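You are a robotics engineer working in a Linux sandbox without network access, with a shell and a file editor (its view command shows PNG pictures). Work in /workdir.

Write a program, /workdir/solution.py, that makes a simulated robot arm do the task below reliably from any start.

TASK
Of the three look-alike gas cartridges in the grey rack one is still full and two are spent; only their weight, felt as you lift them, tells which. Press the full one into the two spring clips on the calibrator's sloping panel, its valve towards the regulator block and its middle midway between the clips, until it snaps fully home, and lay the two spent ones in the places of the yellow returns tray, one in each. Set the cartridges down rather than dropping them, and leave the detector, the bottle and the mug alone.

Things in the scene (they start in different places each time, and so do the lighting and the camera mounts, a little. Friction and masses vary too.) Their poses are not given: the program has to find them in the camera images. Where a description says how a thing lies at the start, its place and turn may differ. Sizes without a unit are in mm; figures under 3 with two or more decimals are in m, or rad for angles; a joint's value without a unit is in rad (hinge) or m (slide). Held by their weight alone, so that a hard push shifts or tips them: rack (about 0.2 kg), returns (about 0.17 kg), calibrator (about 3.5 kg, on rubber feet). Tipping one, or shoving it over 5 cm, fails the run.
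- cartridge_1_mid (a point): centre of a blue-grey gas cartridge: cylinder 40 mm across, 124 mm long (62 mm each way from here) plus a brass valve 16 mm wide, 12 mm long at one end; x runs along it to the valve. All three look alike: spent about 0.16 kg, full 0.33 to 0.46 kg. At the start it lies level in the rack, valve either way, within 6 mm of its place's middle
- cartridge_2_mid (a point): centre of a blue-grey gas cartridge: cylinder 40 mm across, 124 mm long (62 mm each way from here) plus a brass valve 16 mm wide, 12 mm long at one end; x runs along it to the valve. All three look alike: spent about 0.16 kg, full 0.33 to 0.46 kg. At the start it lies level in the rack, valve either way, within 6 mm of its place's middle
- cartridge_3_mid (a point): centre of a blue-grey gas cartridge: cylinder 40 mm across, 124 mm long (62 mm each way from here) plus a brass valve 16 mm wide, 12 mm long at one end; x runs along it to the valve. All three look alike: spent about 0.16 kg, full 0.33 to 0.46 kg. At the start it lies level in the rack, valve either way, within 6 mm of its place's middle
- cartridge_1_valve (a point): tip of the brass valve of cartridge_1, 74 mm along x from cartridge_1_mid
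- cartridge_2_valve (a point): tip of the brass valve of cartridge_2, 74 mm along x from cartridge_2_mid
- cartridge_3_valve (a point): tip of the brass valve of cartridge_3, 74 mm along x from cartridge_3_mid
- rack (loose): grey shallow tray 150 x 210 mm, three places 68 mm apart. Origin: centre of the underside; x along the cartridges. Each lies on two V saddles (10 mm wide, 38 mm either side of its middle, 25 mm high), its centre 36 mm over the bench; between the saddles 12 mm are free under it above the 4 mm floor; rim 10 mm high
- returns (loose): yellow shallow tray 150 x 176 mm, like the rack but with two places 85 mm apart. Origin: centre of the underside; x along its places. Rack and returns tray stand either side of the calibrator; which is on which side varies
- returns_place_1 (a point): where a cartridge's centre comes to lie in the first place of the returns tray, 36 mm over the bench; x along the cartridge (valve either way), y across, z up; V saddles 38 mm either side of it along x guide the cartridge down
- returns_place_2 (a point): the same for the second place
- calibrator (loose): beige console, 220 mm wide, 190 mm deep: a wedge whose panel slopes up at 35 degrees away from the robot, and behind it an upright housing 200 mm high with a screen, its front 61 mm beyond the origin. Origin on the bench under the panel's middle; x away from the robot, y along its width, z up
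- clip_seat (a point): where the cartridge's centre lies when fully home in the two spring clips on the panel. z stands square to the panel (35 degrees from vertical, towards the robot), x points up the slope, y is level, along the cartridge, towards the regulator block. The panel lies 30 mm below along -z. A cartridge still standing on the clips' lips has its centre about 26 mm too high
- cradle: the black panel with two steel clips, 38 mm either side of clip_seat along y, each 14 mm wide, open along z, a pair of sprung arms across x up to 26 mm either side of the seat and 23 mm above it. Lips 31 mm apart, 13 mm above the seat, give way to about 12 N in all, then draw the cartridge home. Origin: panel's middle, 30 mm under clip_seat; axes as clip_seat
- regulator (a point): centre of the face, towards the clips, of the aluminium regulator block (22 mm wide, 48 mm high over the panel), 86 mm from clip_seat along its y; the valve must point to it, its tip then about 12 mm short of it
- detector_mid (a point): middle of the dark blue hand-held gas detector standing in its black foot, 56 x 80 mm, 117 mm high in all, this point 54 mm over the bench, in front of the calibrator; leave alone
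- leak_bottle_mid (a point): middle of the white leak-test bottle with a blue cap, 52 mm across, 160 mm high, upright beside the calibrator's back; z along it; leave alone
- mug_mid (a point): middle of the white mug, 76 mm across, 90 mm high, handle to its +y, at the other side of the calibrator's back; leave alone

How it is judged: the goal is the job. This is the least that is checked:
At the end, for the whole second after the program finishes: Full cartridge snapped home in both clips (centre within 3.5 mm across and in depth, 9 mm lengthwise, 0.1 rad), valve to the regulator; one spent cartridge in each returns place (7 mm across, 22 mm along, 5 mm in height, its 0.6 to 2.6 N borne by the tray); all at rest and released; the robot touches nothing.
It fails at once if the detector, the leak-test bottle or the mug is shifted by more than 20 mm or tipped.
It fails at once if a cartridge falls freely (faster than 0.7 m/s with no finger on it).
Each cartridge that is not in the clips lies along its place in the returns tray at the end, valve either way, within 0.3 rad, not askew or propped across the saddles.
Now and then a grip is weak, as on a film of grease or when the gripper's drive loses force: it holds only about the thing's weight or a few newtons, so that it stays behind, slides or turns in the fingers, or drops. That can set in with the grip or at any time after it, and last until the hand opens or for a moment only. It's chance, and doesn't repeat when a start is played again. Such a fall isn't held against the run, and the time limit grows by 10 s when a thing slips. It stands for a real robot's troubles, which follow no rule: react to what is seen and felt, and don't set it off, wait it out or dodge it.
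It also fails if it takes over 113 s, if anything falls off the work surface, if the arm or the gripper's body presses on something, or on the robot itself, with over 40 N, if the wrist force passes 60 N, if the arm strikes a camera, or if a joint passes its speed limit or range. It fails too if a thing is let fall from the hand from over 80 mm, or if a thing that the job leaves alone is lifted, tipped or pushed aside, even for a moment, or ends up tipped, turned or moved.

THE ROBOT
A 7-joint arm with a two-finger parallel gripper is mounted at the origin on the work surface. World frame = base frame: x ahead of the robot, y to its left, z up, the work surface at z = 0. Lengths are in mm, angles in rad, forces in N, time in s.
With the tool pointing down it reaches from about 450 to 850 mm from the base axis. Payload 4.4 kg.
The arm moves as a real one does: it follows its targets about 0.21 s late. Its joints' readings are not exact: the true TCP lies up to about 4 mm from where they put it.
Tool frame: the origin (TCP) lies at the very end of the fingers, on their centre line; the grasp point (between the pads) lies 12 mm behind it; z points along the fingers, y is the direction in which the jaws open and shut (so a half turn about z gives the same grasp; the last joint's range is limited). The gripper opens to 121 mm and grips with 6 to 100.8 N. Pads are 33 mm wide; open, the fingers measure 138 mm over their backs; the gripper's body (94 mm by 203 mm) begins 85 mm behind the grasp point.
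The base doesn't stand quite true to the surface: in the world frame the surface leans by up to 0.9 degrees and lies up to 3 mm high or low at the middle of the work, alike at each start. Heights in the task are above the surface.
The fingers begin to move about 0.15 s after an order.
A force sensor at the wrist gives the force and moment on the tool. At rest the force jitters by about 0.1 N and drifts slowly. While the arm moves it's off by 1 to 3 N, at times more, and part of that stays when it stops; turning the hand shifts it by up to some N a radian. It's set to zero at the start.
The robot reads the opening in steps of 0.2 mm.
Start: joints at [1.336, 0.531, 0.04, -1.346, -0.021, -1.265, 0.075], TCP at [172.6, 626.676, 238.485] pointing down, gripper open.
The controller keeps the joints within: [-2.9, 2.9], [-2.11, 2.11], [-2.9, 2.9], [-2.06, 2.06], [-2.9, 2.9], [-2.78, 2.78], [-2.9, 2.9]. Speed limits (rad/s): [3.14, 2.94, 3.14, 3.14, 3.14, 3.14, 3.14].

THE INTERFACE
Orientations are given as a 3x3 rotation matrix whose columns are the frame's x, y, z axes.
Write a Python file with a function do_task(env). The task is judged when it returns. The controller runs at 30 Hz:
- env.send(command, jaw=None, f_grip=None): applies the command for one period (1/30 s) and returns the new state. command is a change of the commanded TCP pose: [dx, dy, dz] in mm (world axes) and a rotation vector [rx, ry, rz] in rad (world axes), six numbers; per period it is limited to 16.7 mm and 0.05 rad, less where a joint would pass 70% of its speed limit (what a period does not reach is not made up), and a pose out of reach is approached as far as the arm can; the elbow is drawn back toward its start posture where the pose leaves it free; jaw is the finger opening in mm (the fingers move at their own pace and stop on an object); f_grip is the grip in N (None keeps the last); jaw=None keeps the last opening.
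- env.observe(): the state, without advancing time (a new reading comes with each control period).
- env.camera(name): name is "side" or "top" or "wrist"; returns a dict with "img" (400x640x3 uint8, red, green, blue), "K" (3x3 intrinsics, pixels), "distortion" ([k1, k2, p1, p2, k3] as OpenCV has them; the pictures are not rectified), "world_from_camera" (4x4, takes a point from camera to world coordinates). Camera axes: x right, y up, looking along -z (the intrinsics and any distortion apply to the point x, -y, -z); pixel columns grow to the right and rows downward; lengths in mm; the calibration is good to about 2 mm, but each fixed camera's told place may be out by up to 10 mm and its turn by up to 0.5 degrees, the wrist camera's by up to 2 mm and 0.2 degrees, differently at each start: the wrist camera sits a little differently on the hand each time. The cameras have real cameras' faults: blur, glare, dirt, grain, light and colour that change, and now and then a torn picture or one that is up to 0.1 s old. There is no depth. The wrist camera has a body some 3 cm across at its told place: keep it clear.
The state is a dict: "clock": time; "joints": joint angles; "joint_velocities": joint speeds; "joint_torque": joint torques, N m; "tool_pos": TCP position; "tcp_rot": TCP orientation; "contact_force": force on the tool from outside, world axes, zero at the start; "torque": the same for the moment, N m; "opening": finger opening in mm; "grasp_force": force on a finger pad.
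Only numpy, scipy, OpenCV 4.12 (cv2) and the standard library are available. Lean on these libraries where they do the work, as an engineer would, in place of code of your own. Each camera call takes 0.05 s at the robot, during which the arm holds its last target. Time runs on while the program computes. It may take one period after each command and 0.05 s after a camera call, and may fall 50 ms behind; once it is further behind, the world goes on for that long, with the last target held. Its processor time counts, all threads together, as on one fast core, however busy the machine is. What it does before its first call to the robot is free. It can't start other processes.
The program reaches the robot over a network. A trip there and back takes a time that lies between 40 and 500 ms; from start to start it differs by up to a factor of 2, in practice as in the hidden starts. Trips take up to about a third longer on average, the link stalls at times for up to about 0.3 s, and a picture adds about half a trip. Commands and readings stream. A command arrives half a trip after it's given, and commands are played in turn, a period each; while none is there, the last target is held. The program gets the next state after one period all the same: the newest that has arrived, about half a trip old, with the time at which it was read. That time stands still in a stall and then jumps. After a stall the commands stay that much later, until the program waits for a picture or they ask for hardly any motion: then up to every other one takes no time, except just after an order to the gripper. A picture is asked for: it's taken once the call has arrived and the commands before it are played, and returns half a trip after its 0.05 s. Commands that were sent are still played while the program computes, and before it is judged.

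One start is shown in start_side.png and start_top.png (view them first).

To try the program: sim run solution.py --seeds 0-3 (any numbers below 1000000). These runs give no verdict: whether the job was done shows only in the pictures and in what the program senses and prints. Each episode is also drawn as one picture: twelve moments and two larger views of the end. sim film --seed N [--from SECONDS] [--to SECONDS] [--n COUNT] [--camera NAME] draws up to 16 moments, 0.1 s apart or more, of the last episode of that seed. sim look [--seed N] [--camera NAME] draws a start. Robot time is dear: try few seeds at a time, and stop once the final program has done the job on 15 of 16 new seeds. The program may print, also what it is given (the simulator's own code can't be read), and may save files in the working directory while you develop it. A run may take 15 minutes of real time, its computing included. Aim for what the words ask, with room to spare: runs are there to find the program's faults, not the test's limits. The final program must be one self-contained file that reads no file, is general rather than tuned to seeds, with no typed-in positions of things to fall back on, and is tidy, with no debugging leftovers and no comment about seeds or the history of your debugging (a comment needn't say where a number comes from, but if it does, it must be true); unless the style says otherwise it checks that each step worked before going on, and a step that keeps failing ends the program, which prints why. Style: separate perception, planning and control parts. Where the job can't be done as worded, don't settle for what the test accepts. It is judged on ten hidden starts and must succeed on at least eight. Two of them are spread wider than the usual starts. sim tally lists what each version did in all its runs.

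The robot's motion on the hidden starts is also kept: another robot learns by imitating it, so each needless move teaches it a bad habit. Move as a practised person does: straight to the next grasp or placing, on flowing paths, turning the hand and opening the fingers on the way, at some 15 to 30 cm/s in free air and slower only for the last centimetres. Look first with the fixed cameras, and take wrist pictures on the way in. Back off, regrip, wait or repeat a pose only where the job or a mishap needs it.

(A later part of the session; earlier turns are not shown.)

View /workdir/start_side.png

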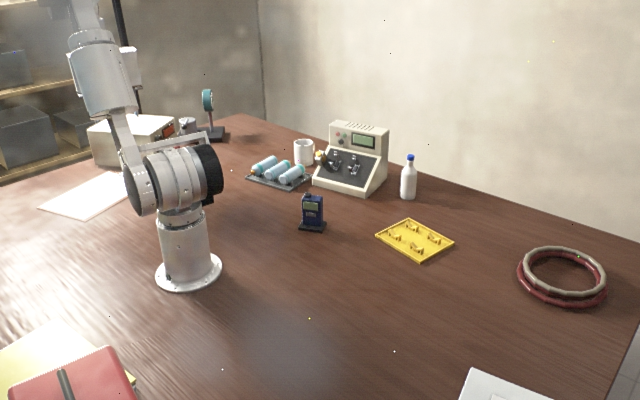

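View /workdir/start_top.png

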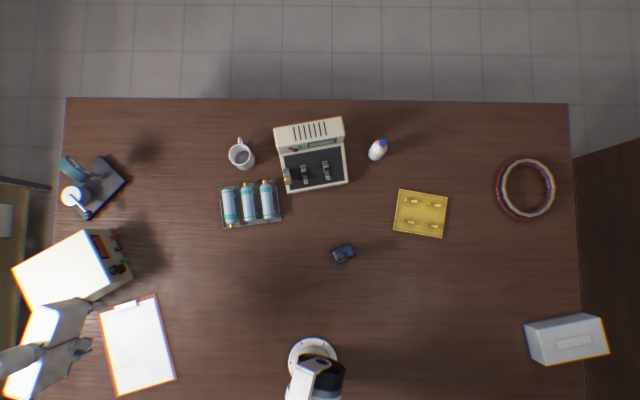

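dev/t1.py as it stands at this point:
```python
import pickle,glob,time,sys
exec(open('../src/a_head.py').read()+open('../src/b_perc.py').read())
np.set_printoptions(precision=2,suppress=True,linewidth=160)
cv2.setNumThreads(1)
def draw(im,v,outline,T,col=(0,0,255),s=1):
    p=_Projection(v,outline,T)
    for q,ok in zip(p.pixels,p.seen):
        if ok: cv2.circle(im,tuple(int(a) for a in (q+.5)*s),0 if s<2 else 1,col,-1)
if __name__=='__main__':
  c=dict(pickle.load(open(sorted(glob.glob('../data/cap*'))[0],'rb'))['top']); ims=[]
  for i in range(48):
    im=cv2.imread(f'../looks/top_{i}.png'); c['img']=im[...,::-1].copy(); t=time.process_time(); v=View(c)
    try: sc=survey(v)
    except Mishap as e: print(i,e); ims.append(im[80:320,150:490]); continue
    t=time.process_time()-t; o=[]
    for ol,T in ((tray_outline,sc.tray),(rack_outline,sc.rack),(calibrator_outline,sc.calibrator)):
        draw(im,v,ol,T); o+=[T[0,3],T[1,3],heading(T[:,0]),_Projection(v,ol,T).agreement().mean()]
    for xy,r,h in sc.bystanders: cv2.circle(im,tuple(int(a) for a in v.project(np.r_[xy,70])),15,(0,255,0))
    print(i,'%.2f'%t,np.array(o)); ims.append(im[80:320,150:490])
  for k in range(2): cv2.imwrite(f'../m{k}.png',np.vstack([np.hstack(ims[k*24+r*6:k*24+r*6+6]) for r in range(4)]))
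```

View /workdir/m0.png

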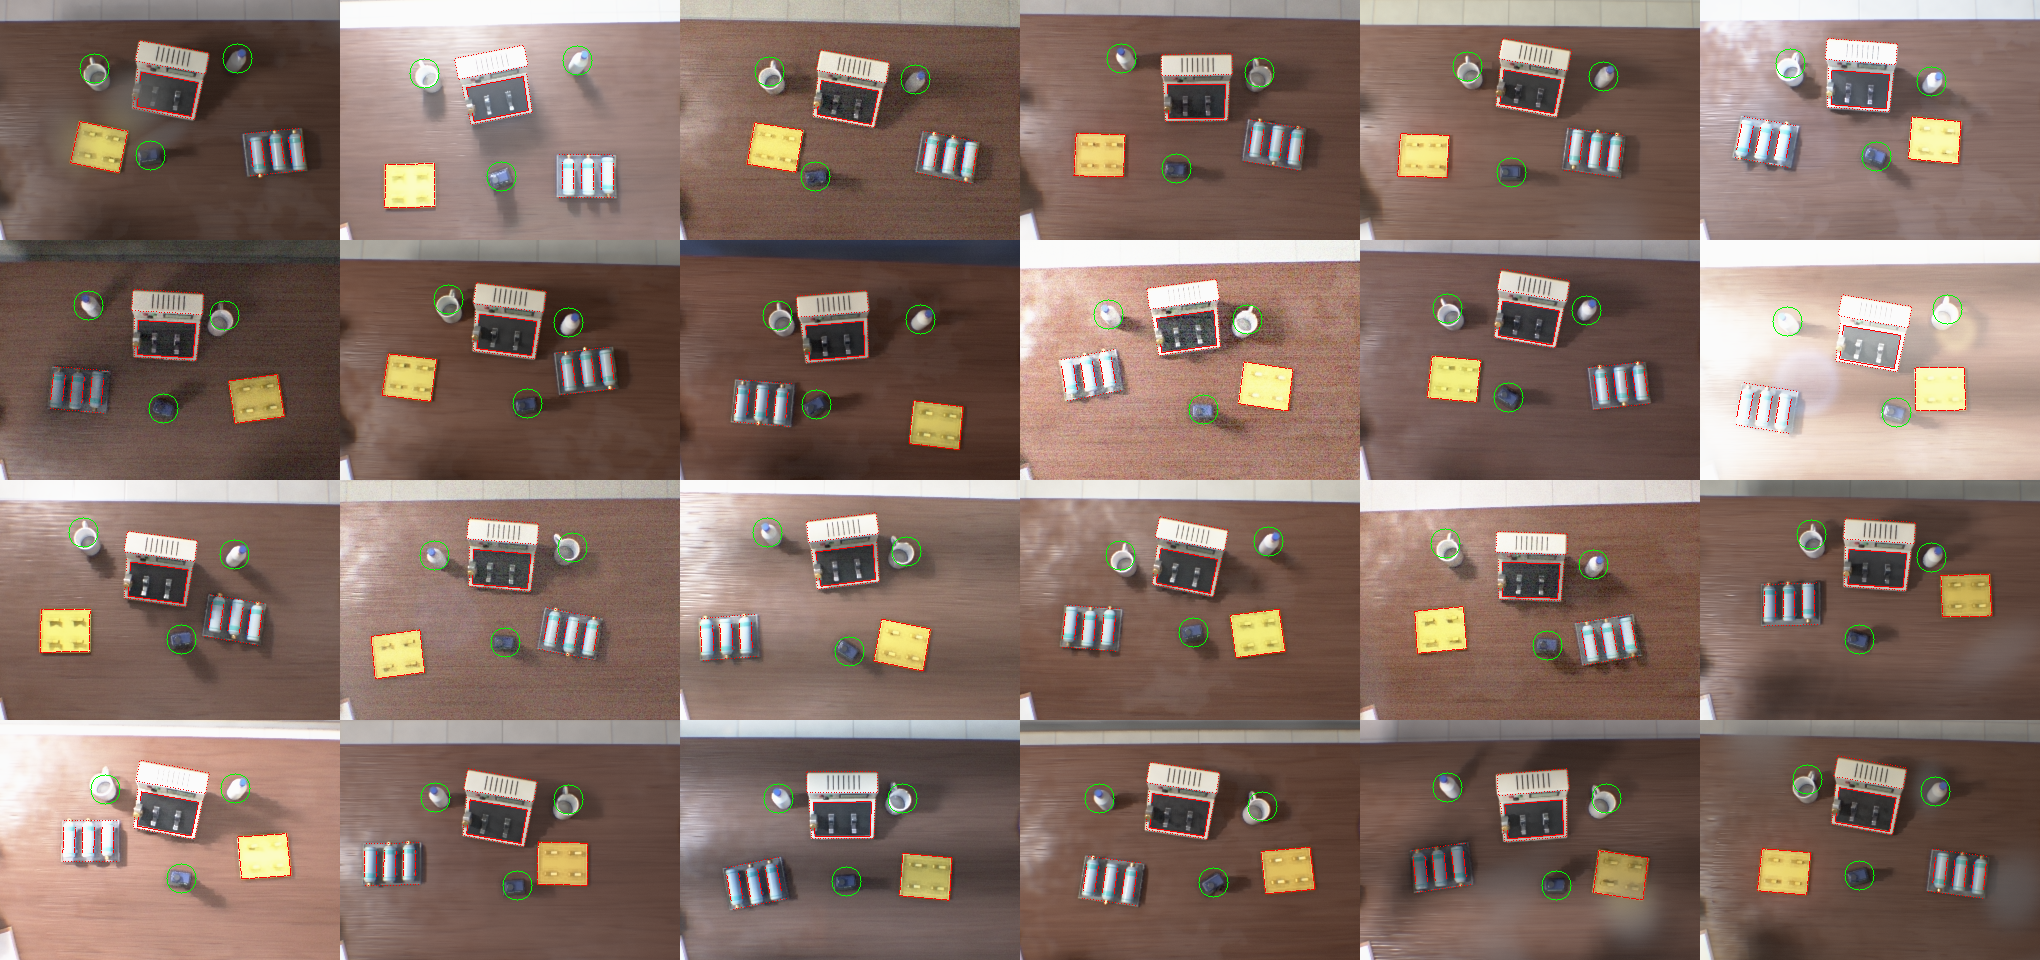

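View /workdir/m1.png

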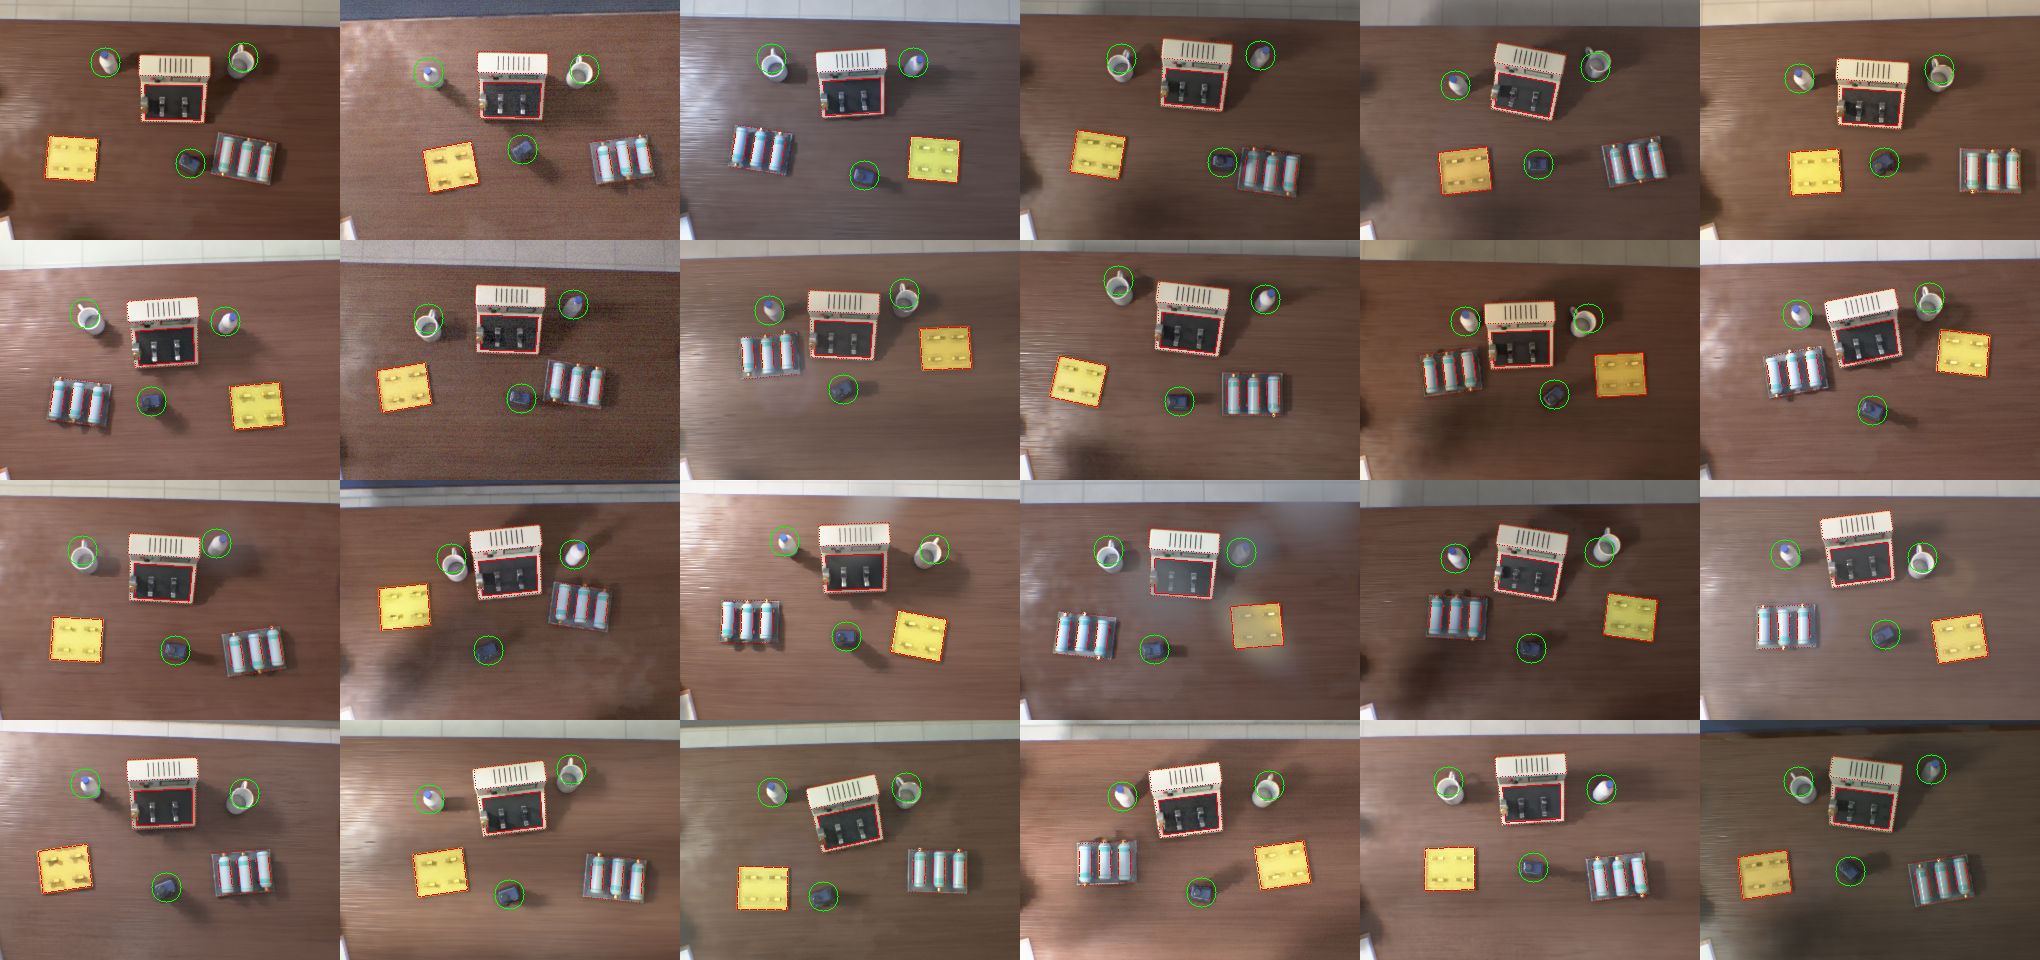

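```bash
cd /workdir/dev; cat > t2.py <<'E'
from t1 import *
import t1,cProfile,pstats
from t1 import _Projection
l,p=pickle.load(open('../data/ex1.pkl','rb')); l2,p2=pickle.load(open('../data/ex2.pkl','rb'))
pr=cProfile.Profile(); pr.enable(); sc=survey(View(p[0])); pr.disable(); pstats.Stats(pr).sort_stats('tottime').print_stats(8)
def wv(c):
    H=np.eye(4); H[:3,:3]=c['st']['tcp_rot']; H[:3,3]=c['st']['tool_pos']; return WristView(c,H,c['st']['opening'])
def show(n,m): print(n,m.pose[:3,3],'%.3f %.3f'%(heading(m.pose[:,0]),m.pose[2,0]),'%.2f %.1f'%(m.agreement,m.evidence))
ims=[]
def up(c): return cv2.resize(c['img'][20:270,160:480,::-1],None,fx=2,fy=2)
def dr(c,items):
    im=cv2.resize(c['img'][...,::-1],None,fx=2,fy=2)
    for v,o,T in items: draw(im,v,o,T,s=2)
    ims.append(im[40:540,320:960])
for i in (2,3):
    v=wv(p[i]); t=time.process_time(); m=match_standing(v,tray_outline,sc.tray,24,5); show('tray %.3f'%(time.process_time()-t),m)
dr(p[i],[(v,tray_outline,m.pose)])
for c in p[4:10]+p2[2:4]:
    v=wv(c); m=match_standing(v,panel_outline,sc.calibrator,24,5); show('cal',m)
dr(c,[(v,panel_outline,m.pose)])
for i in (10,11,12):
    v=wv(p[i]); t=time.process_time(); m=match_standing(v,rack_outline,sc.rack,24,5); show('rack',m); it=[]
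    for y in RACK_PLACES:
        for fl in (np.eye(4),END_FOR_END):
            k=match_cartridge([v],m.pose@pose((0,y,36))@fl,(12,2),(10,1,0,0,0,.01)); show('  c',k)
        it.append((v,cartridge_outline,match_cartridge([v],m.pose@pose((0,y,36)),(12,2),(10,1,0,0,0,.01),either_way=True).pose))
    print(time.process_time()-t); dr(p[i],it)
for c in p2[:6]:
    v=wv(c)
    for fr in ((10,3,0,0,0,.01),(10,3,10,0,0,.01),(10,3,10,0,.2,.01)):
        k=match_cartridge([v],v.hand@pose((0,0,-8),(np.pi,0,0)),(10,4),fr); T=k.pose; k.pose=inv(v.hand)@k.pose; show('held',k)
    if c is p2[2]: dr(c,[(v,cartridge_outline,T)])
cv2.imwrite('../m0.png',np.vstack([np.hstack(ims[:3]),np.hstack(ims[3:6])]))
E
OMP_NUM_THREADS=1 OPENBLAS_NUM_THREADS=1 python3 t2.py
```

View /workdir/m0.png

```text
         53049 function calls (53021 primitive calls) in 2.257 seconds

   Ordered by: internal time
   List reduced from 218 to 8 due to restriction <8>

   ncalls  tottime  percall  cumtime  percall filename:lineno(function)
       61    1.781    0.029    1.781    0.029 {filter2D}
       47    0.033    0.001    0.049    0.001 <string>:91(project)
       60    0.033    0.001    0.085    0.001 <string>:237(response)
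      214    0.026    0.000    0.026    0.000 <string>:45(apply)
        5    0.025    0.005    0.197    0.039 <string>:275(search_outline)
     1212    0.025    0.000    0.025    0.000 {method 'reduce' of 'numpy.ufunc' objects}
        3    0.024    0.008    1.854    0.618 <string>:342(matches)
      109    0.024    0.000    0.024    0.000 {remap}


tray 0.067 [357.63 341.85  -1.48] 0.023 -0.000 1.00 63.5
tray 0.053 [357.58 341.74  -1.67] 0.023 -0.000 1.00 61.5
cal [644.32  23.68   6.51] 0.185 -0.002 0.96 143.6
cal [644.45  17.05   0.43] 0.189 0.002 0.90 62.2
cal [644.11  17.15  -0.05] 0.189 0.002 0.89 56.5
cal [643.17  19.89   3.78] 0.193 0.002 0.97 106.0
cal [647.63  19.75   3.48] 0.191 0.002 0.98 110.1
cal [647.41  19.83   3.46] 0.190 0.002 0.97 105.8
cal [644.02  17.99   1.09] 0.190 0.002 0.93 75.9
cal [643.97  17.97   1.1 ] 0.190 0.002 0.92 73.6
rack [ 373.02 -284.1    -2.31] -0.029 0.000 0.96 82.1
  c [ 381.65 -352.1    33.62] -0.033 0.000 0.66 26.2
  c [ 375.07 -351.89   33.62] 3.107 -0.000 0.97 38.8
  c [ 372.11 -284.2    33.69] -0.028 0.000 0.96 58.8
  c [ 370.76 -284.18   33.69] 3.113 -0.000 0.67 31.0
  c [ 372.51 -215.84   33.77] -0.030 0.000 0.92 40.6
  c [ 371.06 -215.81   33.77] 3.110 -0.000 0.77 25.9
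0.3251164039999992
rack [ 385.79 -284.28   -2.01] -0.032 -0.000 0.82 75.4
  c [ 391.51 -352.72   33.91] -0.036 -0.000 0.78 41.7
  c [ 375.39 -352.09   33.92] 3.107 0.000 0.98 46.1
  c [ 372.32 -283.95   33.99] -0.029 -0.000 0.87 42.7
  c [ 394.95 -284.61   33.99] 3.111 0.000 0.50 18.6
  c [ 372.74 -215.76   34.06] -0.031 -0.000 0.88 42.6
  c [ 386.66 -216.25   34.06] 3.108 0.000 0.65 24.7
0.34390190700000023
rack [ 385.87 -284.7    -2.  ] -0.023 0.000 0.90 85.7
  c [ 392.35 -353.19   34.  ] -0.022 0.000 0.76 47.5
  c [ 376.17 -352.7    34.  ] 3.119 -0.000 0.99 54.8
  c [ 373.12 -284.44   34.  ] -0.023 0.000 0.95 47.9
  c [ 395.37 -285.09   34.  ] 3.118 -0.000 0.55 22.3
  c [ 373.68 -216.21   33.99] -0.023 0.000 0.94 45.6
  c [ 397.4  -216.77   33.99] 3.118 -0.000 0.52 20.0
0.34630858500000006
held [-0.63 -2.41 -8.  ] -0.004 -0.000 0.84 27.8
held [-0.73 -2.46 -7.28] -0.004 -0.000 0.84 27.4
held [-0.31 -2.61 -5.14] -0.006 -0.030 0.84 27.5
held [-0.92 -2.57 -8.  ] -0.004 -0.000 0.83 26.8
held [-0.95 -2.63 -7.55] -0.004 -0.000 0.82 26.7
held [-0.71 -2.77 -5.67] -0.003 -0.021 0.82 26.4
held [-0.93 -2.37 -8.  ] 0.003 -0.000 0.94 32.5
held [-0.91 -2.35 -8.25] 0.003 0.000 0.94 32.4
held [-0.91 -2.32 -8.24] 0.003 0.000 0.94 32.4
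held [-0.72 -2.16 -8.  ] -0.002 -0.000 0.93 31.9
held [-0.68 -2.16 -8.52] -0.002 0.000 0.93 31.9
held [-0.76 -2.18 -9.05] -0.001 0.009 0.93 32.0
held [-0.99 -2.26 -8.  ] -0.002 0.000 0.79 25.1
held [-1.1  -2.37 -6.69] -0.002 0.000 0.79 25.1
held [-1.43 -2.26 -8.95] -0.002 0.028 0.79 25.2
held [-1.37 -2.28 -8.  ] 0.007 0.000 0.85 35.6
held [-1.38 -2.28 -7.9 ] 0.007 0.000 0.85 35.6
held [-1.58 -2.25 -8.35] 0.006 0.012 0.85 35.4
```

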